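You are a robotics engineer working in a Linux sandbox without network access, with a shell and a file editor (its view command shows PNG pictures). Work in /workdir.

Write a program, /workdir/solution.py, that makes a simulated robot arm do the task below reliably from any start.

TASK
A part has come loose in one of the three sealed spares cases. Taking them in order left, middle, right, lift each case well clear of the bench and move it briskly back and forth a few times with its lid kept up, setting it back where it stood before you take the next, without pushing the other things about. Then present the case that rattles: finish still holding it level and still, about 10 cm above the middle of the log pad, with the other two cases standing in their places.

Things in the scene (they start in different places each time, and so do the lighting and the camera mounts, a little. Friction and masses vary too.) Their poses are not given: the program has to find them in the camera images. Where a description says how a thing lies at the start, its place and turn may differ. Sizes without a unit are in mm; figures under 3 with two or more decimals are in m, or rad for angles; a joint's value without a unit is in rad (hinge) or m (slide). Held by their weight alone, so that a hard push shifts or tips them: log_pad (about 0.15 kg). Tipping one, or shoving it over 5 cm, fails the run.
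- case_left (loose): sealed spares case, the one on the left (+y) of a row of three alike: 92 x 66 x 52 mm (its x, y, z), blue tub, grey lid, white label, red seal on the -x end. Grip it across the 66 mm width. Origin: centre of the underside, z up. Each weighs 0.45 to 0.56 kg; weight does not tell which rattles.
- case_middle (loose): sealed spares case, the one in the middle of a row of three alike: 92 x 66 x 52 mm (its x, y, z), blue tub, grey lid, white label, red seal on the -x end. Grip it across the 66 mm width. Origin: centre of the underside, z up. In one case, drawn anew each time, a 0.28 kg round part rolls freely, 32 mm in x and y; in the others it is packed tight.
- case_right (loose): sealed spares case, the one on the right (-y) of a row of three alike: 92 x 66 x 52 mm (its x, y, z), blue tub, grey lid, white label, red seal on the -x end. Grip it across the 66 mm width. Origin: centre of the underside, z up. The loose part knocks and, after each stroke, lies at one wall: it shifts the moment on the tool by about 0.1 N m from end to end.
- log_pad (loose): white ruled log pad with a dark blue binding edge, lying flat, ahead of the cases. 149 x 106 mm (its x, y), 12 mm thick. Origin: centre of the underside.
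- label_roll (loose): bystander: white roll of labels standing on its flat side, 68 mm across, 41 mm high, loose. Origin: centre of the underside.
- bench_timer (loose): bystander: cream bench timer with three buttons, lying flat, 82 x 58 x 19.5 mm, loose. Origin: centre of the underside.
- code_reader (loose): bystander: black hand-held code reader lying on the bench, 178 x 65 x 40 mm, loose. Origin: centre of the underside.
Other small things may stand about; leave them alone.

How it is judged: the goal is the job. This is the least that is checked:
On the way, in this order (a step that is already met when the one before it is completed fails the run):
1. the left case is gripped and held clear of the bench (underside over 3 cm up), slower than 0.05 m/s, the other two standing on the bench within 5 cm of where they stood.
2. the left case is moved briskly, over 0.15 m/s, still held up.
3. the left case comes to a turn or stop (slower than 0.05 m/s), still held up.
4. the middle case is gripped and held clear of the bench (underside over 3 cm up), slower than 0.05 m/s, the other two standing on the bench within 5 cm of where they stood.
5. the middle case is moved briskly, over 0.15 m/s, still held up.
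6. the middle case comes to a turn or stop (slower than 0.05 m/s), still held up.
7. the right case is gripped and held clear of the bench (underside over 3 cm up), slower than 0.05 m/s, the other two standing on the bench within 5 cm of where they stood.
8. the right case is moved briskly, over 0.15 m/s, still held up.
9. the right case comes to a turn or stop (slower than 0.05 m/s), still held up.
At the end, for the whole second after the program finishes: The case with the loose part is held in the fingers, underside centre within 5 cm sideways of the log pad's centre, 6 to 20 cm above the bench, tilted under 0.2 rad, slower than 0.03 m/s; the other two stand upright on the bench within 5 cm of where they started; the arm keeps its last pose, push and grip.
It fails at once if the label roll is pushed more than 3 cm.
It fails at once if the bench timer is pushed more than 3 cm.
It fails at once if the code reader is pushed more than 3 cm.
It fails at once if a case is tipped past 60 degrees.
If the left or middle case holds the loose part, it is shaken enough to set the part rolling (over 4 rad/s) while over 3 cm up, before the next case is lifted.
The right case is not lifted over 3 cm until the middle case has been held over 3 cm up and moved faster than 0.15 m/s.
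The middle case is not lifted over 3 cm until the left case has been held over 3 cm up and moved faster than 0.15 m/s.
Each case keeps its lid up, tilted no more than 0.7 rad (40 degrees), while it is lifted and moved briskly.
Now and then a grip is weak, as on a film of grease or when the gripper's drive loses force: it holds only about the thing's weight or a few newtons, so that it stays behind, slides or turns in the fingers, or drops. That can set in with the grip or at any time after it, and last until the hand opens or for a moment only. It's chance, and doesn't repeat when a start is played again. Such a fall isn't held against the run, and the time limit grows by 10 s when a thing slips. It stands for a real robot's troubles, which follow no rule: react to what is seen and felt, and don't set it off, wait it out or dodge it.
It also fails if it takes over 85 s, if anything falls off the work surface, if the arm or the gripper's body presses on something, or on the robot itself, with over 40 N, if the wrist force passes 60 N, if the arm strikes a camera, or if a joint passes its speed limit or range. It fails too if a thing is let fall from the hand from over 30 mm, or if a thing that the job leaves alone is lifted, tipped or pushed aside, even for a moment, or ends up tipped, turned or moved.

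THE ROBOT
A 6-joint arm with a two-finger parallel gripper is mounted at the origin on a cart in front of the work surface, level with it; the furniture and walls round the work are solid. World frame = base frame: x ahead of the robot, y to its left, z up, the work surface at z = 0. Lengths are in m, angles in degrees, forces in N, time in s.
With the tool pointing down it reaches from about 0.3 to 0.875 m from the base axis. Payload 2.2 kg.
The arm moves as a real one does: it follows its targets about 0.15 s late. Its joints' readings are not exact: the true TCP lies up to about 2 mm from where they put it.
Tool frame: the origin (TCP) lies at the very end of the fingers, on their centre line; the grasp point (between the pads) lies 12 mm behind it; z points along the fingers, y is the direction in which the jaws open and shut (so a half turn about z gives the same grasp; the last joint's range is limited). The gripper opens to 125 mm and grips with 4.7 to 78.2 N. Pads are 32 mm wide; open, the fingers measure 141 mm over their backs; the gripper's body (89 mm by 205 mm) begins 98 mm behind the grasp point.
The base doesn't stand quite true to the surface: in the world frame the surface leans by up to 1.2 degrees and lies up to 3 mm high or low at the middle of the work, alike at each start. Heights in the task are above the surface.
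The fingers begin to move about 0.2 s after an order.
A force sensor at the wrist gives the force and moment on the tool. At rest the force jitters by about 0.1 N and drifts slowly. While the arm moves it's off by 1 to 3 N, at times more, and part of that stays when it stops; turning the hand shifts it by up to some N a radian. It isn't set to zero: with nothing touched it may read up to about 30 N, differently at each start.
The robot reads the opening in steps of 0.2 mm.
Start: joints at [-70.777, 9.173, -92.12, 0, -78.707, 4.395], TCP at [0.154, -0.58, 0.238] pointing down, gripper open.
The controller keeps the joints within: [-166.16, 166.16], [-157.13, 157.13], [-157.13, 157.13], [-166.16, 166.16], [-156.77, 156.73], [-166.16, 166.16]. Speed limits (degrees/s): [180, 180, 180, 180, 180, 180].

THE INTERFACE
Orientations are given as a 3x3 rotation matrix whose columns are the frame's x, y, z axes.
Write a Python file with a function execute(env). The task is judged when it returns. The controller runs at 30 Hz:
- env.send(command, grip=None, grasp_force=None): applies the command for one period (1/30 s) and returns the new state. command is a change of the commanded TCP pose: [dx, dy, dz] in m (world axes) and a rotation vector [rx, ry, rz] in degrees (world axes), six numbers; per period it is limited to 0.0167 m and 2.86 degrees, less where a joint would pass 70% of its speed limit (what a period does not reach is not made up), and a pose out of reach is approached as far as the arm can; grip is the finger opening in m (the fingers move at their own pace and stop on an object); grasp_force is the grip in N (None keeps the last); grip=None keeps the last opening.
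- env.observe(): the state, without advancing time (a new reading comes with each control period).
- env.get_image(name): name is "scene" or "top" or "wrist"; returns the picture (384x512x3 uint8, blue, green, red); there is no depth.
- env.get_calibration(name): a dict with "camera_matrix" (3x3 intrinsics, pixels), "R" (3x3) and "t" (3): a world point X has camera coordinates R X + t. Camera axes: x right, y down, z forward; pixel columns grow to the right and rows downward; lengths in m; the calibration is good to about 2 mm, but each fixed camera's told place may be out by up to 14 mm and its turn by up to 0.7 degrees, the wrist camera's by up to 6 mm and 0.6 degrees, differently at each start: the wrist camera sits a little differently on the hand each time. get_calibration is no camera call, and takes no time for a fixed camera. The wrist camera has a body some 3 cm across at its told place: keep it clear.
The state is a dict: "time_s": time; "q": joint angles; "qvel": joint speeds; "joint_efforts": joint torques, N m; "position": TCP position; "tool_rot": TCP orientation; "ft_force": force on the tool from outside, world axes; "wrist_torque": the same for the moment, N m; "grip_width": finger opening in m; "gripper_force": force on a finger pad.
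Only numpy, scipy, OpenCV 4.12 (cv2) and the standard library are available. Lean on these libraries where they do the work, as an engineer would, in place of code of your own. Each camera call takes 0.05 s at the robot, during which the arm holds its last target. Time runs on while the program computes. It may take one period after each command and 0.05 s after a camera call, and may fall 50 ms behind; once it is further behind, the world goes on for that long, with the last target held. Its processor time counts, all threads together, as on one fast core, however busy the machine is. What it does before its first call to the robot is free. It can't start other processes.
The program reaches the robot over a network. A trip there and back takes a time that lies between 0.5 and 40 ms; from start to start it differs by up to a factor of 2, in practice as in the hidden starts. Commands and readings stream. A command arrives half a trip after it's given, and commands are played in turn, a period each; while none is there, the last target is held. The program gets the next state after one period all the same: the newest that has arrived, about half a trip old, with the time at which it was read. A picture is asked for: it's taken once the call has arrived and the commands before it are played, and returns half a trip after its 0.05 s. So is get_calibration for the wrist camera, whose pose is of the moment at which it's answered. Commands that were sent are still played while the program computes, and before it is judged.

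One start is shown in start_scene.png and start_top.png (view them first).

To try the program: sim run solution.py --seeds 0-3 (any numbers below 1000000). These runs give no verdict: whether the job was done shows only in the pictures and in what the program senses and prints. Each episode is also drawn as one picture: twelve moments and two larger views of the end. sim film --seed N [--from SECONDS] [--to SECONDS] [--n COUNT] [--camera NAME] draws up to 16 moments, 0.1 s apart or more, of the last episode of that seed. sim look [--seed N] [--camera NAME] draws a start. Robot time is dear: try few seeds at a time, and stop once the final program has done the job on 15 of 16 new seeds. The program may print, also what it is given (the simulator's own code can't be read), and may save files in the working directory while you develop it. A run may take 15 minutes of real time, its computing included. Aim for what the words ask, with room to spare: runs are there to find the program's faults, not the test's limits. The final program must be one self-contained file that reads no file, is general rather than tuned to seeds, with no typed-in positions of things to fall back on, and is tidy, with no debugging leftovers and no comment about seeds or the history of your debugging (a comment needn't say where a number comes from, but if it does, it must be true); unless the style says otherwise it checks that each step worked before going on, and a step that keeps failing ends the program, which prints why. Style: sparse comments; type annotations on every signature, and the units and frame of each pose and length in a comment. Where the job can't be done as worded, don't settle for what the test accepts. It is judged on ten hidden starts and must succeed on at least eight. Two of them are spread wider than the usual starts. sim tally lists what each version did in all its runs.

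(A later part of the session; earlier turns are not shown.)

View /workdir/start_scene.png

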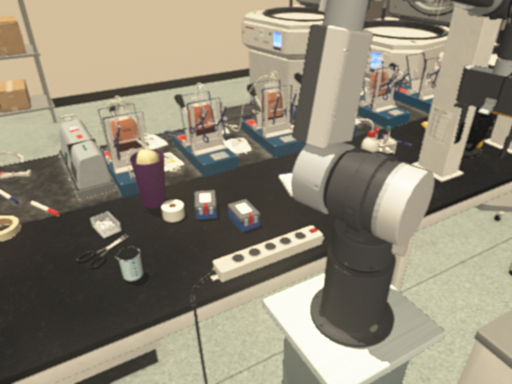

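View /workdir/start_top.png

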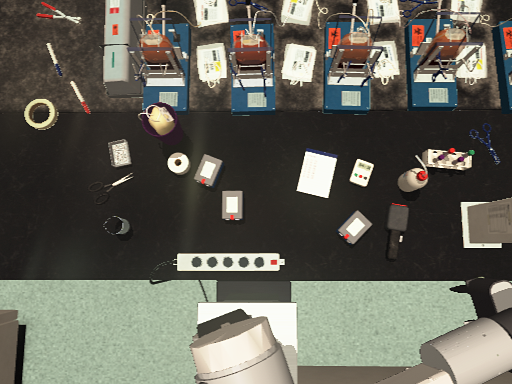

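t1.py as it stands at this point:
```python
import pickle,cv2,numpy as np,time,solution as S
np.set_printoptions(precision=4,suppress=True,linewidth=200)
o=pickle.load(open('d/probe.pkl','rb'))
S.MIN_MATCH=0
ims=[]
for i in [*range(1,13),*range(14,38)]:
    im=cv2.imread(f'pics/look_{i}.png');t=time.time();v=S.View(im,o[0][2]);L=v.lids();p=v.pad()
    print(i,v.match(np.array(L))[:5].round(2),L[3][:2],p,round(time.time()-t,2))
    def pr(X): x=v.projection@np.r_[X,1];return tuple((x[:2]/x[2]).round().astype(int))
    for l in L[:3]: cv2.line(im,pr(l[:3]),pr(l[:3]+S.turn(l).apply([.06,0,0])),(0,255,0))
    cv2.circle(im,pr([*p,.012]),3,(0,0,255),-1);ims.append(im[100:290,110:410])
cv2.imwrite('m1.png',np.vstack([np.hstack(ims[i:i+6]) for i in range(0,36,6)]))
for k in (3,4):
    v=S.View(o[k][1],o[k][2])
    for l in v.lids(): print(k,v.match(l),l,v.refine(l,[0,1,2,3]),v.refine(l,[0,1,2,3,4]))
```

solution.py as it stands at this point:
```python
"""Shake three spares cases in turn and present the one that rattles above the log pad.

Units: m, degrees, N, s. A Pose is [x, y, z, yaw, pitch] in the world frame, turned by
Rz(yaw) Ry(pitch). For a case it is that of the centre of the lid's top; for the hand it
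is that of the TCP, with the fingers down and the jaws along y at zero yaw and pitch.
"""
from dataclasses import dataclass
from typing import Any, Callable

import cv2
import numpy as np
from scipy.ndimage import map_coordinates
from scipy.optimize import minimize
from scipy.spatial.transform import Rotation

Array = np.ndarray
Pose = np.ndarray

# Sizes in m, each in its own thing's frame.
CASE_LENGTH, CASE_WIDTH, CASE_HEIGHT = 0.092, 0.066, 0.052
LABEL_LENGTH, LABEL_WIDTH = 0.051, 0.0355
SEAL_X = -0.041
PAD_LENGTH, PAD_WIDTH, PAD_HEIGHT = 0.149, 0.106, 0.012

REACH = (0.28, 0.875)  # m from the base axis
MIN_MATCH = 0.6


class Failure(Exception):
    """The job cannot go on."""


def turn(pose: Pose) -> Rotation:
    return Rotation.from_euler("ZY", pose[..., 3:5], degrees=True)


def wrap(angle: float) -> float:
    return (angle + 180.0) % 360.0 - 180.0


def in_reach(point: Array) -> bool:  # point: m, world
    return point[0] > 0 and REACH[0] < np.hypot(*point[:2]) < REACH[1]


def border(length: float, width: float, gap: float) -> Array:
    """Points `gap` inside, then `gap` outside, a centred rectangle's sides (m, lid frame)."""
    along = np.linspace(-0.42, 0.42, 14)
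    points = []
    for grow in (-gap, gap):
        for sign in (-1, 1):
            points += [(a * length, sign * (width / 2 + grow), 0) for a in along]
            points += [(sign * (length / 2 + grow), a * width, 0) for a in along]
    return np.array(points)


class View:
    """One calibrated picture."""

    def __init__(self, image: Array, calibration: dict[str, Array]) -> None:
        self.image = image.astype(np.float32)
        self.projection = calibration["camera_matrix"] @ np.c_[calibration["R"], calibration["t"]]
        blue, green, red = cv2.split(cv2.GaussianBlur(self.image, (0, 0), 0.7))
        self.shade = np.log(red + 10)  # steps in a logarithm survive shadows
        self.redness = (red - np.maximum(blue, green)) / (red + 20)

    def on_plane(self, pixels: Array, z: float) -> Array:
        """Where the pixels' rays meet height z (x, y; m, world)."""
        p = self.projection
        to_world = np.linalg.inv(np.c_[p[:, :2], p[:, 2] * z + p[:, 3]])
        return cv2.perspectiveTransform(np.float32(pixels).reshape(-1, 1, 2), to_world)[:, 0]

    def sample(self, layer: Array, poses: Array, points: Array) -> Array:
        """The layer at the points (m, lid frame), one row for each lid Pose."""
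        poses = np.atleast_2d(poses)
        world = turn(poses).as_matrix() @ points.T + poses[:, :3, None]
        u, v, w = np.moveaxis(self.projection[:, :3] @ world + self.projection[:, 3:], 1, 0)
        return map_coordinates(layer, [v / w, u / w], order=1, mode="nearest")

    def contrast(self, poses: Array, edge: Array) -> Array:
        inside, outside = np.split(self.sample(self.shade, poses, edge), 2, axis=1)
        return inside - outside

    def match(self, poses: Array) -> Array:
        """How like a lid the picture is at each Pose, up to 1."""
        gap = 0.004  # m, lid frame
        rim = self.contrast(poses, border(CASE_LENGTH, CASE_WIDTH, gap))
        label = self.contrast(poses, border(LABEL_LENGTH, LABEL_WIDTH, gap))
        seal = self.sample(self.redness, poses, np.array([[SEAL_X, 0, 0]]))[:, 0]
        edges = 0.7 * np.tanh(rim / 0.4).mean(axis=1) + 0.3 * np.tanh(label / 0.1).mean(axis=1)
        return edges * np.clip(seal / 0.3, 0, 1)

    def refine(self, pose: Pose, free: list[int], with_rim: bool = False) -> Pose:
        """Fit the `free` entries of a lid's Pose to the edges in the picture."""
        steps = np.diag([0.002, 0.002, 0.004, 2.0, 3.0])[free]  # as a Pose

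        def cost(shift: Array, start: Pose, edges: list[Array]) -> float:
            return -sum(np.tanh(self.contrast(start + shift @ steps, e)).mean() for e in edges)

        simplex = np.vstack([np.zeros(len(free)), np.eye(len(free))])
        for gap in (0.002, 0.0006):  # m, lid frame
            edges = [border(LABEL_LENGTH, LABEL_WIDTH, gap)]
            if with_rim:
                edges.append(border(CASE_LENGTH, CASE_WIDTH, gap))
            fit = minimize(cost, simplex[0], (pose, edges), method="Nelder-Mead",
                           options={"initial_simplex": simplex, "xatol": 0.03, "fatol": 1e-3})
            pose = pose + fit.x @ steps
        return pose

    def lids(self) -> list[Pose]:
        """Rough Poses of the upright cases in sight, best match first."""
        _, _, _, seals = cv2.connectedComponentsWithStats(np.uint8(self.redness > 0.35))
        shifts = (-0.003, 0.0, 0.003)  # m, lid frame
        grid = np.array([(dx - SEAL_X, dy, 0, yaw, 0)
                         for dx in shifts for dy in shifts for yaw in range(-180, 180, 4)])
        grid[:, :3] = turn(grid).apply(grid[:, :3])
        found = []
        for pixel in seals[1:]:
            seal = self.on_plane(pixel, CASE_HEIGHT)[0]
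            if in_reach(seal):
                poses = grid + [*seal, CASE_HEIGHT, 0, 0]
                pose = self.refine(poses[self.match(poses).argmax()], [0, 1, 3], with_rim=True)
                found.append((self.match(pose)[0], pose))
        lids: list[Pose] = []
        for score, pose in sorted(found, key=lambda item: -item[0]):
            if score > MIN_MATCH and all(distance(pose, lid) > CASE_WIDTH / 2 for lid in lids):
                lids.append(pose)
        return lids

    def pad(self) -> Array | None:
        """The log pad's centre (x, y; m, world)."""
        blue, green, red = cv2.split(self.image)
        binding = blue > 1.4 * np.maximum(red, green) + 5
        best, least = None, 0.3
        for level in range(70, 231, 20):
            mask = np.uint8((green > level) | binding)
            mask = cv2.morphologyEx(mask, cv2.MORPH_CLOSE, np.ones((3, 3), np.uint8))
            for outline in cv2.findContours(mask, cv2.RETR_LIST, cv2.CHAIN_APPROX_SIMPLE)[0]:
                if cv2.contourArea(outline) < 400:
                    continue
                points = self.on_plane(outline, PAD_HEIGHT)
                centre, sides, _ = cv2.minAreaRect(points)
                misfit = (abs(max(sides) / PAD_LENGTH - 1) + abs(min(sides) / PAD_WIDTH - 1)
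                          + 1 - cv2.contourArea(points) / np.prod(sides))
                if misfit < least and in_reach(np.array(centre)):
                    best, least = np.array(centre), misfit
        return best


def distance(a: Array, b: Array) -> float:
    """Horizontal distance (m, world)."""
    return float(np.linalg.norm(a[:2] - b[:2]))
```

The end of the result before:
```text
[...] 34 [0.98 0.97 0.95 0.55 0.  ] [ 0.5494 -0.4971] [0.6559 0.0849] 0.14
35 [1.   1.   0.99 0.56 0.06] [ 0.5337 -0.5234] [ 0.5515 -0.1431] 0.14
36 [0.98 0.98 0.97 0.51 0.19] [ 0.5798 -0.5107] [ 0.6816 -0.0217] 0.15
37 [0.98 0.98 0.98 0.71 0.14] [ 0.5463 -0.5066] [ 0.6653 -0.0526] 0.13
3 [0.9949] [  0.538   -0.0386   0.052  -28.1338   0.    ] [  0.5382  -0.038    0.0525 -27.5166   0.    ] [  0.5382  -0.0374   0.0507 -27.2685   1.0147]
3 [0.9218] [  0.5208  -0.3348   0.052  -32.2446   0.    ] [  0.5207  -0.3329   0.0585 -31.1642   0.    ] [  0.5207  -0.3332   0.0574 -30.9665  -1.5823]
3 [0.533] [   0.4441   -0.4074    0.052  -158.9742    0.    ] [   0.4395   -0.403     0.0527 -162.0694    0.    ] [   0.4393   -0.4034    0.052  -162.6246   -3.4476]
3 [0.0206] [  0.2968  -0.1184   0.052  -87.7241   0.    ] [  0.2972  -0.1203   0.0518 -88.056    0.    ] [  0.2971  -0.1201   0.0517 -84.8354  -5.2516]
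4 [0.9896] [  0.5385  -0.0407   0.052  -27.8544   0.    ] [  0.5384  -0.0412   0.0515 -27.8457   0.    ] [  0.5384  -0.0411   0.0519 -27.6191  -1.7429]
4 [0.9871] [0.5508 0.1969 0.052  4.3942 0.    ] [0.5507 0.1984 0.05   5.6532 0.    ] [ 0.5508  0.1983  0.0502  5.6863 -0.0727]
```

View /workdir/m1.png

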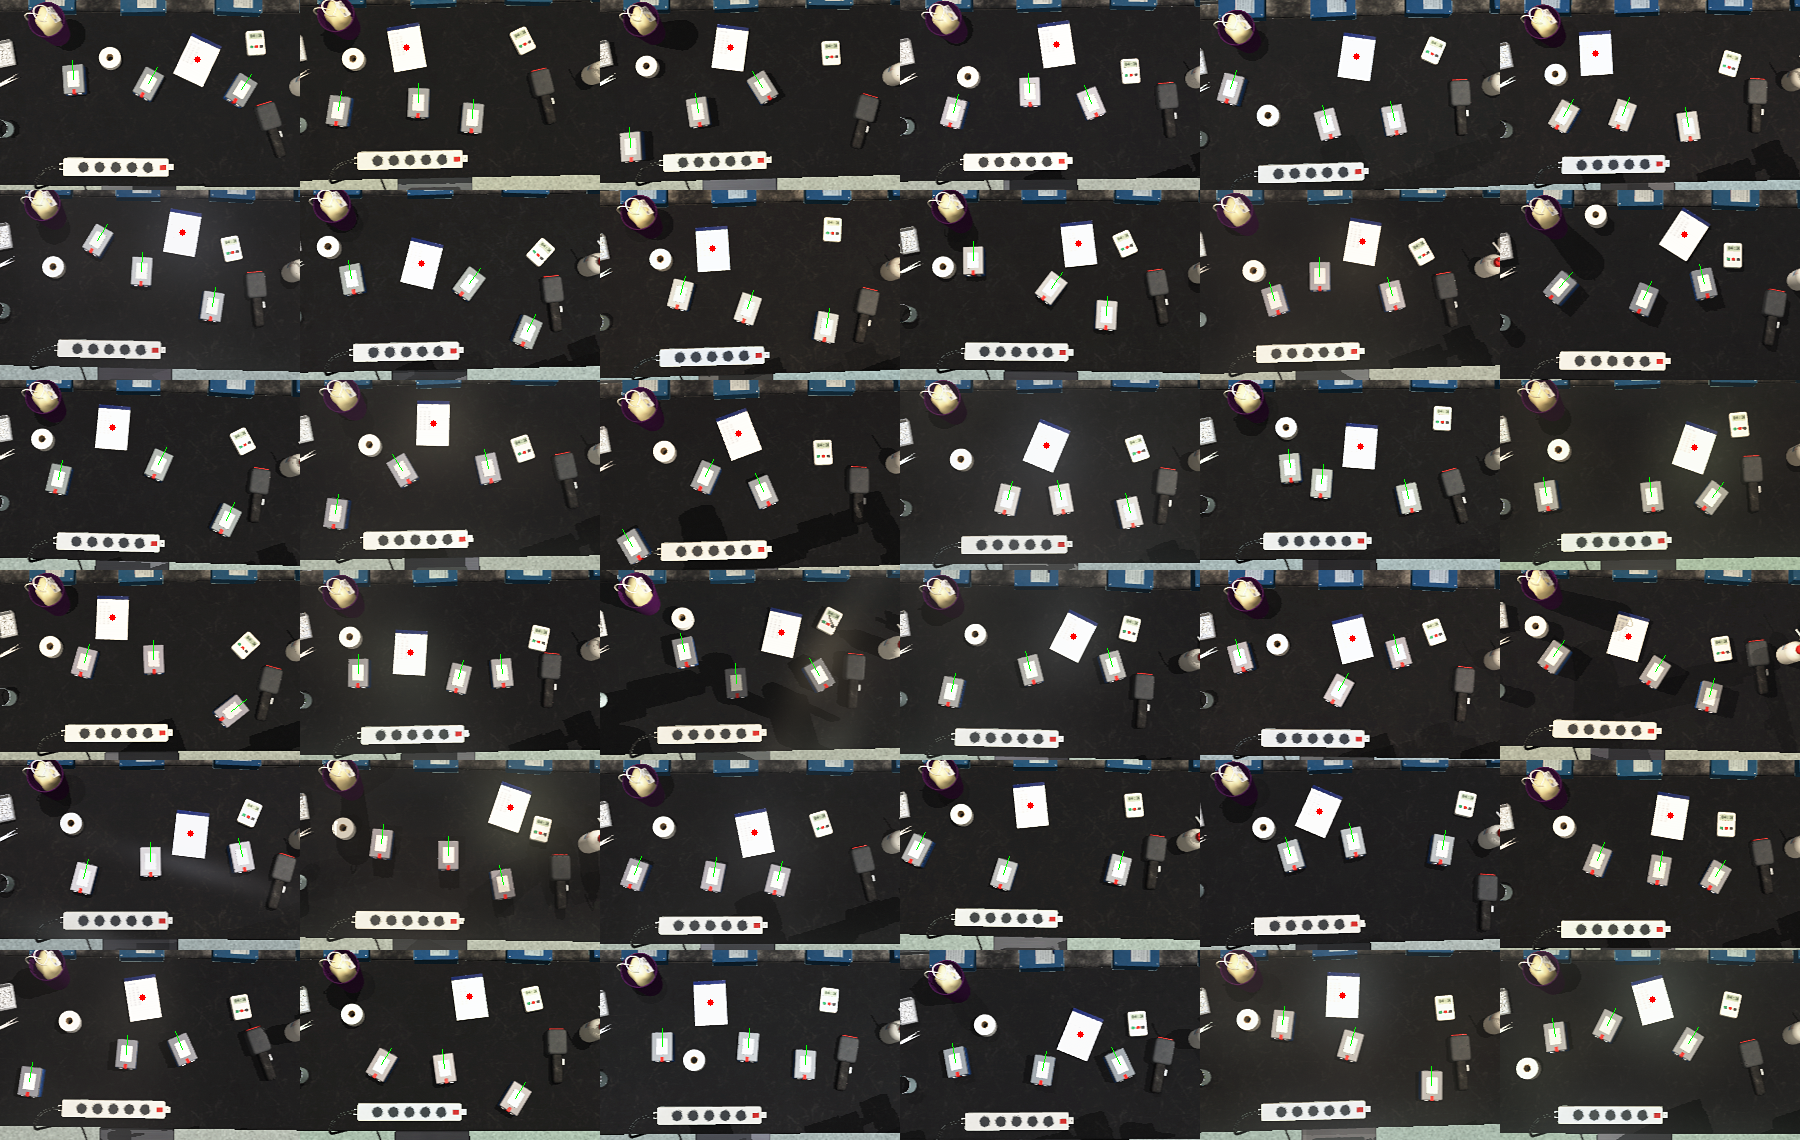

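```bash
cd /workdir; python3 - <<'E'
s=open('solution.py').read()
s=s.replace('''        seal = self.sample(self.redness, poses, np.array([[SEAL_X, 0, 0]]))[:, 0]
''','''        spots = np.array([[0, 0, 0], [0.002, 0.012, 0], [0.002, -0.012, 0], [0.015, 0, 0]])
        red = self.sample(self.redness, poses, spots + [SEAL_X, 0, 0])  # m, lid frame
        seal = red[:, 0] - red[:, 1:].max(axis=1)
''')
s=s.replace('''MIN_MATCH = 0.6
''','''MIN_MATCH = 0.6

# Lengths in m, along or about the world's z axis.
HOVER_Z = 0.11  # TCP when looking and travelling
SEARCH_Z = 0.28  # TCP when looking for a lost case
GRIP_DEPTH = 0.033  # TCP below the lid's top
SHAKE_HEIGHT, PRESENT_HEIGHT = 0.075, 0.105  # underside above the bench
SWING_RADIUS = 0.42  # least distance from the base axis halfway through a transfer

# Lengths in m, tool frame.
OPEN_WIDTH, SHUT_WIDTH = CASE_WIDTH + 0.016, CASE_WIDTH - 0.016
STROKE = 0.06

RATE = 30  # Hz
FIRM_GRIP, LIGHT_GRIP = 60.0, 15.0  # N
MIN_WEIGHT = 2.5  # N
RATTLE_MOMENT = 0.04  # N m
ATTEMPTS = 4
''')
s=s.replace('''def turn(''','''class Mishap(Exception):
    """A step went wrong and can be tried again."""


def turn(''',1)
s+='''

def moved(pose: Pose, x: float = 0, z: float = 0, yaw: float = 0, pitch: float = 0) -> Pose:
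    """The Pose shifted along its own heading (x, m), upwards (z, m, world) and turned."""
    heading = np.radians(pose[3])
    return pose + [x * np.cos(heading), x * np.sin(heading), z, yaw, pitch]


def above(lid: Pose, z: float) -> Pose:
    """Hand Pose at height z (m, world) in line with a lid, camera away from the arm."""
    bearing = np.degrees(np.arctan2(lid[1], lid[0]))
    twist = wrap(lid[3] - bearing)
    if abs(twist) > 120:
        twist = wrap(twist + 180)
    return np.array([lid[0], lid[1], z, bearing + twist, 0.0])


class Arm:
    """Smooth moves and averaged readings."""

    def __init__(self, env: Any) -> None:
        self.env = env
        self.state = env.observe()
        self.target = self.pose()  # commanded hand Pose
        self.attitude = self.hand()

    def hand(self) -> Rotation:
        return Rotation.from_matrix(self.state["tool_rot"] @ np.diag([1, -1, -1]))

    def pose(self) -> Pose:
        return np.r_[self.state["position"], self.hand().as_euler("ZYX", degrees=True)[:2]]

    def look(self, camera: str) -> View:
        return View(self.env.get_image(camera), self.env.get_calibration(camera))

    def step(self, pose: Pose) -> None:
        spin = (turn(pose) * self.attitude.inv()).as_rotvec(degrees=True)
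        self.state = self.env.send(np.r_[(pose - self.target)[:3], spin])
        self.target, self.attitude = pose, turn(pose)

    def grip(self, width: float, force: float) -> None:  # width: m, tool frame
        self.state = self.env.send(np.zeros(6), grip=width, grasp_force=force)

    def hold(self, seconds: float) -> Array:
        """Keep still; returns the mean force and moment (N, N m, world)."""
        readings = []
        for _ in range(round(seconds * RATE)):
            self.step(self.target)
            readings.append(np.r_[self.state["ft_force"], self.state["wrist_torque"]])
        return np.mean(readings, axis=0)

    def hold_until(self, done: Callable[[], bool], seconds: float) -> bool:
        for _ in range(round(seconds * RATE)):
            if done():
                return True
            self.step(self.target)
        return done()

    def move(self, goal: Pose, seconds: float, stop: Callable[[], bool] | None = None,
             bow: Array | float = 0.0) -> bool:
        """Ease to a hand Pose, off the line by `bow` (as a Pose) halfway; False if stopped."""
        start = self.target
        seconds = max(seconds, np.linalg.norm((goal - start)[:3]) / 0.28,
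                      np.linalg.norm((goal - start)[3:]) / 52)
        phases = np.linspace(0, np.pi, int(np.ceil(seconds * RATE)) + 1)
        for u in (1 - np.cos(phases[1:])) / 2:
            self.step(start + u * (goal - start) + 4 * u * (1 - u) * bow)
            if stop and stop():
                return False
        return True

    def transfer(self, goal: Pose, stop: Callable[[], bool] | None = None) -> bool:
        """Cross the bench to a hand Pose, keeping off its far side and off the base."""
        middle = (self.target + goal)[:2] / 2  # m, world
        via = np.array([min(self.target[0], goal[0]), middle[1]])  # m, world
        radius = min(SWING_RADIUS, np.hypot(*self.target[:2]), np.hypot(*goal[:2]))
        via *= max(1.0, radius / np.linalg.norm(via))
        length = distance(self.target, via) + distance(via, goal)
        return self.move(goal, 0.4 + length / 0.3, stop, np.r_[via - middle, 0, 0, 0])


@dataclass
class Case:
    name: str
    rough: Pose  # lid at the start, as the top camera saw it
    place: Pose  # lid, where last known
    home: Pose | None = None  # lid at the start, as the wrist camera saw it
    rattle: float = 0.0  # N m


class Job:
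    def __init__(self, env: Any) -> None:
        self.arm = Arm(env)
        self.cases: list[Case] = []
        self.pad = np.zeros(2)  # m, world, as the top camera saw it
        self.camera_error = np.zeros(3)  # m, hand frame
        self.seat = np.zeros(4)  # lid when gripped: x, y, z (m) and pitch, hand frame
        self.empty_force = 0.0  # N, world z
        self.gripping = False

    def survey(self) -> None:
        for _ in range(ATTEMPTS):
            view = self.arm.look("top")
            lids, pad = view.lids()[:3], view.pad()
            if len(lids) == 3 and pad is not None:
                lids.sort(key=lambda lid: -lid[1])
                names = ("left", "middle", "right")
                self.cases = [Case(name, lid, lid) for name, lid in zip(names, lids)]
                self.pad = pad
                return
            self.arm.hold(0.3)
        raise Failure("the top camera does not show three cases and the log pad")

    def sight(self, case: Case, hand: Pose) -> Pose | None:
        """The case's lid Pose as the wrist camera sees it from a hand Pose."""
        self.arm.transfer(hand)
        self.arm.hold(0.3)
        view = self.arm.look("wrist")
        others = [other.place for other in self.cases if other is not case]
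        lids = [lid for lid in view.lids() if all(distance(lid, o) > 0.05 for o in others)]
        if not lids:
            return None
        lid = view.refine(min(lids, key=lambda lid: distance(lid, case.place)), [0, 1, 2, 3])
        return lid - np.r_[self.arm.hand().apply(self.camera_error), 0, 0]

    def calibrate(self, case: Case) -> None:
        """Find the wrist camera's error from two looks at a case a quarter turn apart."""
        square = above(case.place, HOVER_Z)
        twist = square[3] - np.degrees(np.arctan2(square[1], square[0]))
        turned = moved(square, yaw=-90 if twist > -35 else 90)
        for _ in range(ATTEMPTS):
            first, second = self.sight(case, turned), self.sight(case, square)
            if first is not None and second is not None and distance(first, second) < 0.025:
                change = (turn(turned).as_matrix() - turn(square).as_matrix())[:2, :2]
                self.camera_error = np.r_[np.linalg.solve(change, (first - second)[:2]),
                                          (first[2] + second[2]) / 2 - CASE_HEIGHT]
                case.place = second - np.r_[turn(square).apply(self.camera_error), 0, 0]
                return
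        raise Failure(f"the wrist camera cannot make out the {case.name} case")

    def locate(self, case: Case) -> None:
        """Hover over the case and measure its place."""
        for _ in range(ATTEMPTS):
            lid = self.sight(case, above(case.place, HOVER_Z))
            if lid is not None and distance(lid, case.place) < 0.035:
                case.place = lid
                if case.home is None:
                    case.home = lid
                return
            if lid is None:
                lid = self.sight(case, above(case.place, SEARCH_Z))
            if lid is not None:
                case.place = lid
        raise Failure(f"the {case.name} case is not to be seen standing upright")

    def in_hand(self) -> Array | None:
        """The gripped lid's x, y, z (m) and pitch in the hand frame, if it is there."""
        view, hand = self.arm.look("wrist"), self.arm.pose()
        offset = self.arm.hand().apply(self.camera_error + [0, 0, GRIP_DEPTH])  # m, world
        lid = view.refine(hand + np.r_[offset, 0, 0], [0, 1])
        lid = view.refine(lid, [0, 1, 2, 3, 4])
        if np.mean(view.contrast(lid, border(LABEL_LENGTH, LABEL_WIDTH, 0.0015)) > 0.04) < 0.8:
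            return None
        return np.r_[self.arm.hand().inv().apply((lid - hand)[:3]), (lid - hand)[4]]

    def dropped(self) -> bool:
        return self.arm.state["grip_width"] < CASE_WIDTH - 0.006

    def check_held(self) -> None:
        seat = None if self.dropped() else self.in_hand()
        if seat is None:
            raise Mishap("it slipped from its seat in the fingers")
        if np.linalg.norm((seat - self.seat)[:3]) > 0.007 or abs(seat[3] - self.seat[3]) > 5:
            raise Mishap("it slid or turned in the fingers")

    def carry(self, goal: Pose, seconds: float) -> None:
        if not self.arm.move(goal, seconds, self.dropped):
            raise Mishap("it slipped out of the fingers")

    def pick_up(self, case: Case, height: float) -> None:
        """Grip the case and hold it still with its underside at `height` (m, world)."""
        arm = self.arm
        self.locate(case)
        grasp = above(case.place, case.place[2] - GRIP_DEPTH)
        entry = above(case.place, case.place[2] + 0.012)
        arm.move(entry, 0.6)
        arm.hold(0.25)
        free = arm.hold(0.1)[2]
        # Take up the controller's standing error on the way down.
        arm.target = np.r_[arm.state["position"], arm.target[3:]]
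        if not arm.move(grasp, 1.0, lambda: arm.state["ft_force"][2] - free > 7):
            arm.move(entry, 0.2)
            raise Mishap("the fingers met something on the way down")
        arm.grip(SHUT_WIDTH, FIRM_GRIP)
        self.gripping = True
        self.empty_force = arm.hold(0.15)[2]
        arm.hold_until(lambda: arm.state["gripper_force"] > 0.8 * FIRM_GRIP, 1.0)
        arm.hold(0.1)
        seat = self.in_hand()
        if seat is None or abs(arm.state["grip_width"] - CASE_WIDTH) > 0.004:
            raise Mishap("the fingers did not close squarely on it")
        self.seat = seat
        self.carry(above(case.place, case.home[2] - GRIP_DEPTH + height), 1.0)
        arm.hold(0.3)
        if self.empty_force - arm.hold(0.15)[2] < MIN_WEIGHT:
            pass
        self.check_held()

    def shake(self) -> float:
        """Shake the held case; returns how far the moment shifts from end to end (N m)."""
        arm, centre = self.arm, self.arm.target
        axis = turn(centre).apply([0, 1, 0])
        self.carry(moved(centre, x=-STROKE / 2), 0.4)
        moments = []
        for side in (1, -1) * 3:
            self.carry(moved(centre, x=side * STROKE / 2), 0.33)
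            arm.hold(0.4)
            moments.append(arm.hold(0.1)[3:] @ axis)
        print(np.round(moments, 3))
        moments = []
        for side in (1, -1):
            self.carry(moved(centre, pitch=side * 6), 0.5)
            arm.hold(0.6)
            moments.append(arm.hold(0.2)[3:] @ axis)
        self.carry(centre, 0.3)
        arm.hold(0.25)
        self.check_held()
        return float(moments[0] - moments[1])

    def set_down(self, lid: Pose) -> None:
        """Lower what is held until its lid is at that Pose or it meets something."""
        arm = self.arm
        rest = above(lid, lid[2] - GRIP_DEPTH)
        arm.move(moved(rest, z=0.008), 0.7)
        arm.move(rest, 0.5, lambda: arm.state["ft_force"][2] - self.empty_force > 5)
        arm.hold(0.1)

    def let_go(self) -> None:
        arm = self.arm
        arm.grip(OPEN_WIDTH, FIRM_GRIP)
        if not arm.hold_until(lambda: arm.state["grip_width"] > OPEN_WIDTH - 0.003, 2.0):
            raise Failure("the gripper does not open")
        self.gripping = False
        arm.move(np.r_[arm.target[:2], HOVER_Z, arm.target[3], 0], 0.6)

    def run(self) -> None:
        self.survey()
        self.arm.grip(OPEN_WIDTH, FIRM_GRIP)
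        self.calibrate(self.cases[0])
        for case in self.cases:
            self.pick_up(case, SHAKE_HEIGHT)
            case.rattle = self.shake()
            self.set_down(case.home)
            self.let_go()


def execute(env: Any) -> None:
    try:
        Job(env).run()
    except Failure as reason:
        print(f"Stopped: {reason}")
'''
open('solution.py','w').write(s)
E
cat > wrap.py <<'E'

import pickle, functools
np.set_printoptions(precision=4,suppress=True,linewidth=200)
class _E:
    def __init__(s,e): s.e=e; s.log=[]; s.im=[]; s.ev=[]; s.t=0
    def observe(s): return s.e.observe()
    def send(s,*a,**k):
        r=s.e.send(*a,**k); s.log.append(r); s.t=r['time_s']; return r
    def get_image(s,n):
        i=s.e.get_image(n); s.im.append([n,i,None,s.e.observe()]); return i
    def get_calibration(s,n):
        c=s.e.get_calibration(n); s.im[-1][2]=c; return c
_ex=execute
def execute(env):
    e=_E(env)
    def tr(n):
        f=getattr(Job,n)
        def g(self,*a,**k):
            t=e.t
            try: r=f(self,*a,**k)
            except Exception as x: e.ev.append((n,t,e.t,repr(x))); raise
            e.ev.append((n,t,e.t,self.camera_error if n=='calibrate' else r)); return r
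        setattr(Job,n,g)
    for n in ('sight','calibrate','in_hand','pick_up','shake','weigh_ends','set_down','let_go','recover','present'):
        if hasattr(Job,n): tr(n)
    try: _ex(e)
    finally:
        name='d/r%d.pkl'%(int(e.im[0][1].sum())%1000000); print(name)
        pickle.dump((e.log,e.im,e.ev),open(name,'wb'))
E
python3 t1.py | cut -c1-60 | head -42; cat solution.py wrap.py > dev.py; sim run dev.py --seeds 8-9; python3 -c "import matplotlib"
```

```text
1 [0.98 0.98 0.93 0.19 0.11] [ 0.4431 -0.4131] [ 0.6326 -0.2
2 [0.99 0.99 0.99 0.21 0.  ] [ 0.5509 -0.3355] [0.6749 0.097
3 [1.   0.99 0.96 0.2 ] [ 0.4693 -0.4085] [0.6729 0.0197] 0.
4 [0.95 0.92 0.9  0.32 0.17] [ 0.5069 -0.4132] [ 0.6854 -0.0
5 [0.99 0.97 0.96 0.24] [ 0.5233 -0.4013] [ 0.6431 -0.0669] 
6 [0.93 0.89 0.89 0.27 0.26] [ 0.6418 -0.2948] [0.6551 0.132
7 [0.98 0.97 0.96 0.15] [ 0.514  -0.3712] [ 0.6903 -0.1526] 
8 [0.99 0.99 0.99 0.31 0.25] [ 0.4977 -0.3674] [0.5882 0.046
9 [0.87 0.82 0.81 0.31] [ 0.4562 -0.412 ] [0.6362 0.0772] 0.
10 [0.92 0.91 0.89 0.32] [ 0.5169 -0.3832] [ 0.6527 -0.1388]
11 [0.99 0.99 0.98 0.26] [ 0.5066 -0.3449] [ 0.6594 -0.0856]
12 [0.99 0.99 0.99 0.24] [ 0.452  -0.4353] [ 0.6846 -0.1594]
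14 [0.99 0.99 0.99 0.24 0.02] [ 0.4896 -0.3881] [0.6743 0.07
15 [0.99 0.98 0.97 0.24 0.19] [ 0.5382 -0.4085] [0.6876 0.01
16 [0.99 0.99 0.99 0.04] [ 0.4947 -0.3873] [ 0.6518 -0.0079]
17 [0.92 0.87 0.86 0.06 0.05] [ 0.4882 -0.4239] [ 0.6138 -0.
18 [0.97 0.97 0.97 0.27 0.21] [ 0.7234 -0.3316] [ 0.6116 -0.
19 [0.99 0.99 0.98 0.08 0.07] [ 0.5293 -0.359 ] [ 0.6061 -0.
20 [0.99 0.98 0.98 0.24] [ 0.4626 -0.4217] [0.6727 0.0784] 0
seed 8: ran (56.69 s, 0.49 s of it while the program computed)
  peaks (forces smoothed over 0.04 s; joint_speed as a share of its limit): {'wrist_N': 7.1, 'joint_speed': 0.49}
  printed:
    [0.063 0.057 0.059 0.057 0.057 0.062]
    [0.052 0.081 0.063 0.075 0.061 0.08 ]
    [0.082 0.043 0.122 0.016 0.118 0.011]
    d/r269833.pkl
seed 9: stopped at 42.68 s: the program stopped with an error, or used up its computing time (42.68 s, 0.42 s of it while the program computed)
  peaks (forces smoothed over 0.04 s; joint_speed as a share of its limit): {'wrist_N': 6.62, 'joint_speed': 0.45}
  printed:
    Traceback (most recent call last):
      File "/workdir/dev.py", line 461, in execute
        try: _ex(e)
             ~~~^^^
      File "/workdir/dev.py", line 433, in execute
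        Job(env).run()
        ~~~~~~~~~~~~^^
      File "/workdir/dev.py", line 425, in run
        self.pick_up(case, SHAKE_HEIGHT)
        ~~~~~~~~~~~~^^^^^^^^^^^^^^^^^^^^
      File "/workdir/dev.py", line 455, in g
        try: r=f(self,*a,**k)
               ~^^^^^^^^^^^^^
      File "/workdir/dev.py", line 375, in pick_up
        raise Mishap("the fingers did not close squarely on it")
    program.Mishap: the fingers did not close squarely on it
    [-0.145 -0.129 -0.148 -0.132 -0.141 -0.134]
    [-0.089 -0.184 -0.059 -0.186 -0.058 -0.191]
    d/r449628.pkl
seed 8 drawn, picture: /workdir/pics/film_3_8.png
seed 9 drawn, picture: /workdir/pics/film_3_9.png
2 run
Traceback (most recent call last):
  File "/workdir/t1.py", line 8, in <module>
    print(i,v.match(np.array(L))[:5].round(2),L[3][:2],p,round(time.time()-t,2))
                                              ~^^^
IndexError: list index out of range
Traceback (most recent call last):
  File "<string>", line 1, in <module>
    import matplotlib
ModuleNotFoundError: No module named 'matplotlib'
```

```bash
cd /workdir; cat > show.py <<'E'
import pickle,sys,cv2,numpy as np
np.set_printoptions(precision=4,suppress=True,linewidth=200)
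log,im,ev=pickle.load(open(sys.argv[1],'rb'));tag=sys.argv[2]
a,b=(float(sys.argv[3]),float(sys.argv[4])) if len(sys.argv)>3 else (0,200)
for n,t0,t1,r in ev:
    if a<=t1<=b: print(f'{n:10s}{t0:6.2f}{t1:6.2f}',r)
log=[s for s in log if a<=s['time_s']<=b]
t=np.array([s['time_s'] for s in log]);g=lambda k:np.array([s[k] for s in log])
R=g('tool_rot');F=np.einsum('nij,ni->nj',R,g('ft_force'));M=np.einsum('nij,ni->nj',R,g('wrist_torque'))
p=g('position');v=np.linalg.norm(np.gradient(p,axis=0),axis=1)*30
rows=[]
for n,y in (('z',p[:,2]),('v',v),('Fz',g('ft_force')[:,2]),('Fx',F[:,0]),('Fy',F[:,1]),('My',M[:,1]),('w',g('grip_width')),('gf',g('gripper_force'))):
    c=np.full((140,1700,3),255,np.uint8);X=lambda t:((t-log[0]['time_s'])/(log[-1]['time_s']-log[0]['time_s'])*1690)
    for k in range(int(t[0])+1,int(t[-1])+1,2): cv2.line(c,(int(X(k)),0),(int(X(k)),140),(225,225,225));cv2.putText(c,str(k),(int(X(k)),137),0,.35,(0,0,0))
    cv2.polylines(c,[np.int32(np.c_[X(t),128-(y-y.min())/(np.ptp(y)+1e-9)*120])],False,(200,0,0))
    cv2.putText(c,f'{n} {y.min():.3f}..{y.max():.3f}',(5,14),0,.5,(0,0,255));rows.append(c)
cv2.imwrite(f'p{tag}.png',np.vstack(rows))
I=[cv2.putText(cv2.resize(i[1],None,fx=.66,fy=.66,interpolation=3),'%.1f'%i[3]['time_s'],(5,245),0,.6,(0,255,255)) for i in im if a<=i[3]['time_s']<=b]
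I+=[I[0]*0]*(-len(I)%5);cv2.imwrite(f'i{tag}.png',np.vstack([np.hstack(I[k:k+5]) for k in range(0,len(I),5)]))
E
python3 show.py d/r269833.pkl 1; python3 show.py d/r449628.pkl 2
```

View /workdir/p1.png

View /workdir/p2.png

View /workdir/i2.png

```text
sight       0.31  3.67 [  0.4777   0.1588   0.047  -15.1861   0.    ]
sight       3.67  5.83 [  0.4749   0.1565   0.0481 -14.8316   0.    ]
calibrate   0.31  5.83 [-0.0026 -0.0004 -0.0044]
sight       5.83  6.74 [  0.4773   0.1564   0.052  -15.1267   0.    ]
in_hand     9.32  9.32 [-0.0029  0.0006  0.029   1.8543]
in_hand    10.87 10.87 [-0.0034  0.0005  0.0278  2.864 ]
pick_up     5.83 10.87 None
in_hand    19.55 19.55 [-0.0037  0.0007  0.0282  2.7402]
shake      10.87 19.55 -0.5777423619245357
set_down   19.55 20.96 None
let_go     20.96 21.93 None
sight      21.93 23.39 [  0.4271  -0.0552   0.0543 -20.1283   0.    ]
in_hand    25.98 25.98 [-0.0041  0.0004  0.0272  1.9056]
in_hand    27.53 27.53 [-0.0031  0.0008  0.0293  0.5232]
pick_up    21.93 27.53 None
in_hand    36.22 36.22 [-0.0037  0.0006  0.0284  1.5597]
shake      27.53 36.22 -0.6207321828887551
set_down   36.22 37.62 None
let_go     37.62 38.59 None
sight      38.59 40.19 [  0.3634  -0.2998   0.0575 -12.8719   0.    ]
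in_hand    42.76 42.76 [-0.0024  0.0008  0.0294  0.546 ]
in_hand    44.30 44.30 [-0.0024  0.0008  0.029   1.211 ]
pick_up    38.59 44.30 None
in_hand    52.98 52.98 [-0.0024  0.0007  0.03    0.7479]
shake      44.30 52.98 -0.5262867986506452
set_down   52.98 54.39 None
let_go     54.39 55.36 None
sight       0.29  3.99 [0.5655 0.2038 0.0509 2.9857 0.    ]
sight       3.99  6.16 [0.5701 0.201  0.0488 2.3656 0.    ]
calibrate   0.29  6.16 [ 0.0007 -0.0038 -0.0022]
sight       6.16  7.02 [0.5699 0.2048 0.0527 3.245  0.    ]
in_hand     9.50  9.50 [-0.0018 -0.004   0.0279  0.904 ]
in_hand    11.02 11.02 [-0.0016 -0.0039  0.0283  0.653 ]
pick_up     6.16 11.02 None
in_hand    19.67 19.67 [-0.001  -0.004   0.0294  1.387 ]
shake      11.02 19.67 -0.5962857674192809
set_down   19.67 21.05 None
let_go     21.05 21.98 None
sight      21.98 23.58 [  0.4825  -0.0474   0.0517 -36.1108   0.    ]
in_hand    26.15 26.15 [-0.0004 -0.0041  0.0315  0.0196]
in_hand    27.67 27.67 [ 0.     -0.004   0.0319  0.9213]
pick_up    21.98 27.67 None
in_hand    36.32 36.32 [-0.     -0.0038  0.0323  1.0645]
shake      27.67 36.32 -0.5134774259756231
set_down   36.32 37.70 None
let_go     37.70 38.63 None
sight      38.63 40.00 [ 0.3993 -0.2234  0.0536 -3.0651  0.    ]
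in_hand    42.58 42.58 None
pick_up    38.63 42.58 Mishap('the fingers did not close squarely on it')
```

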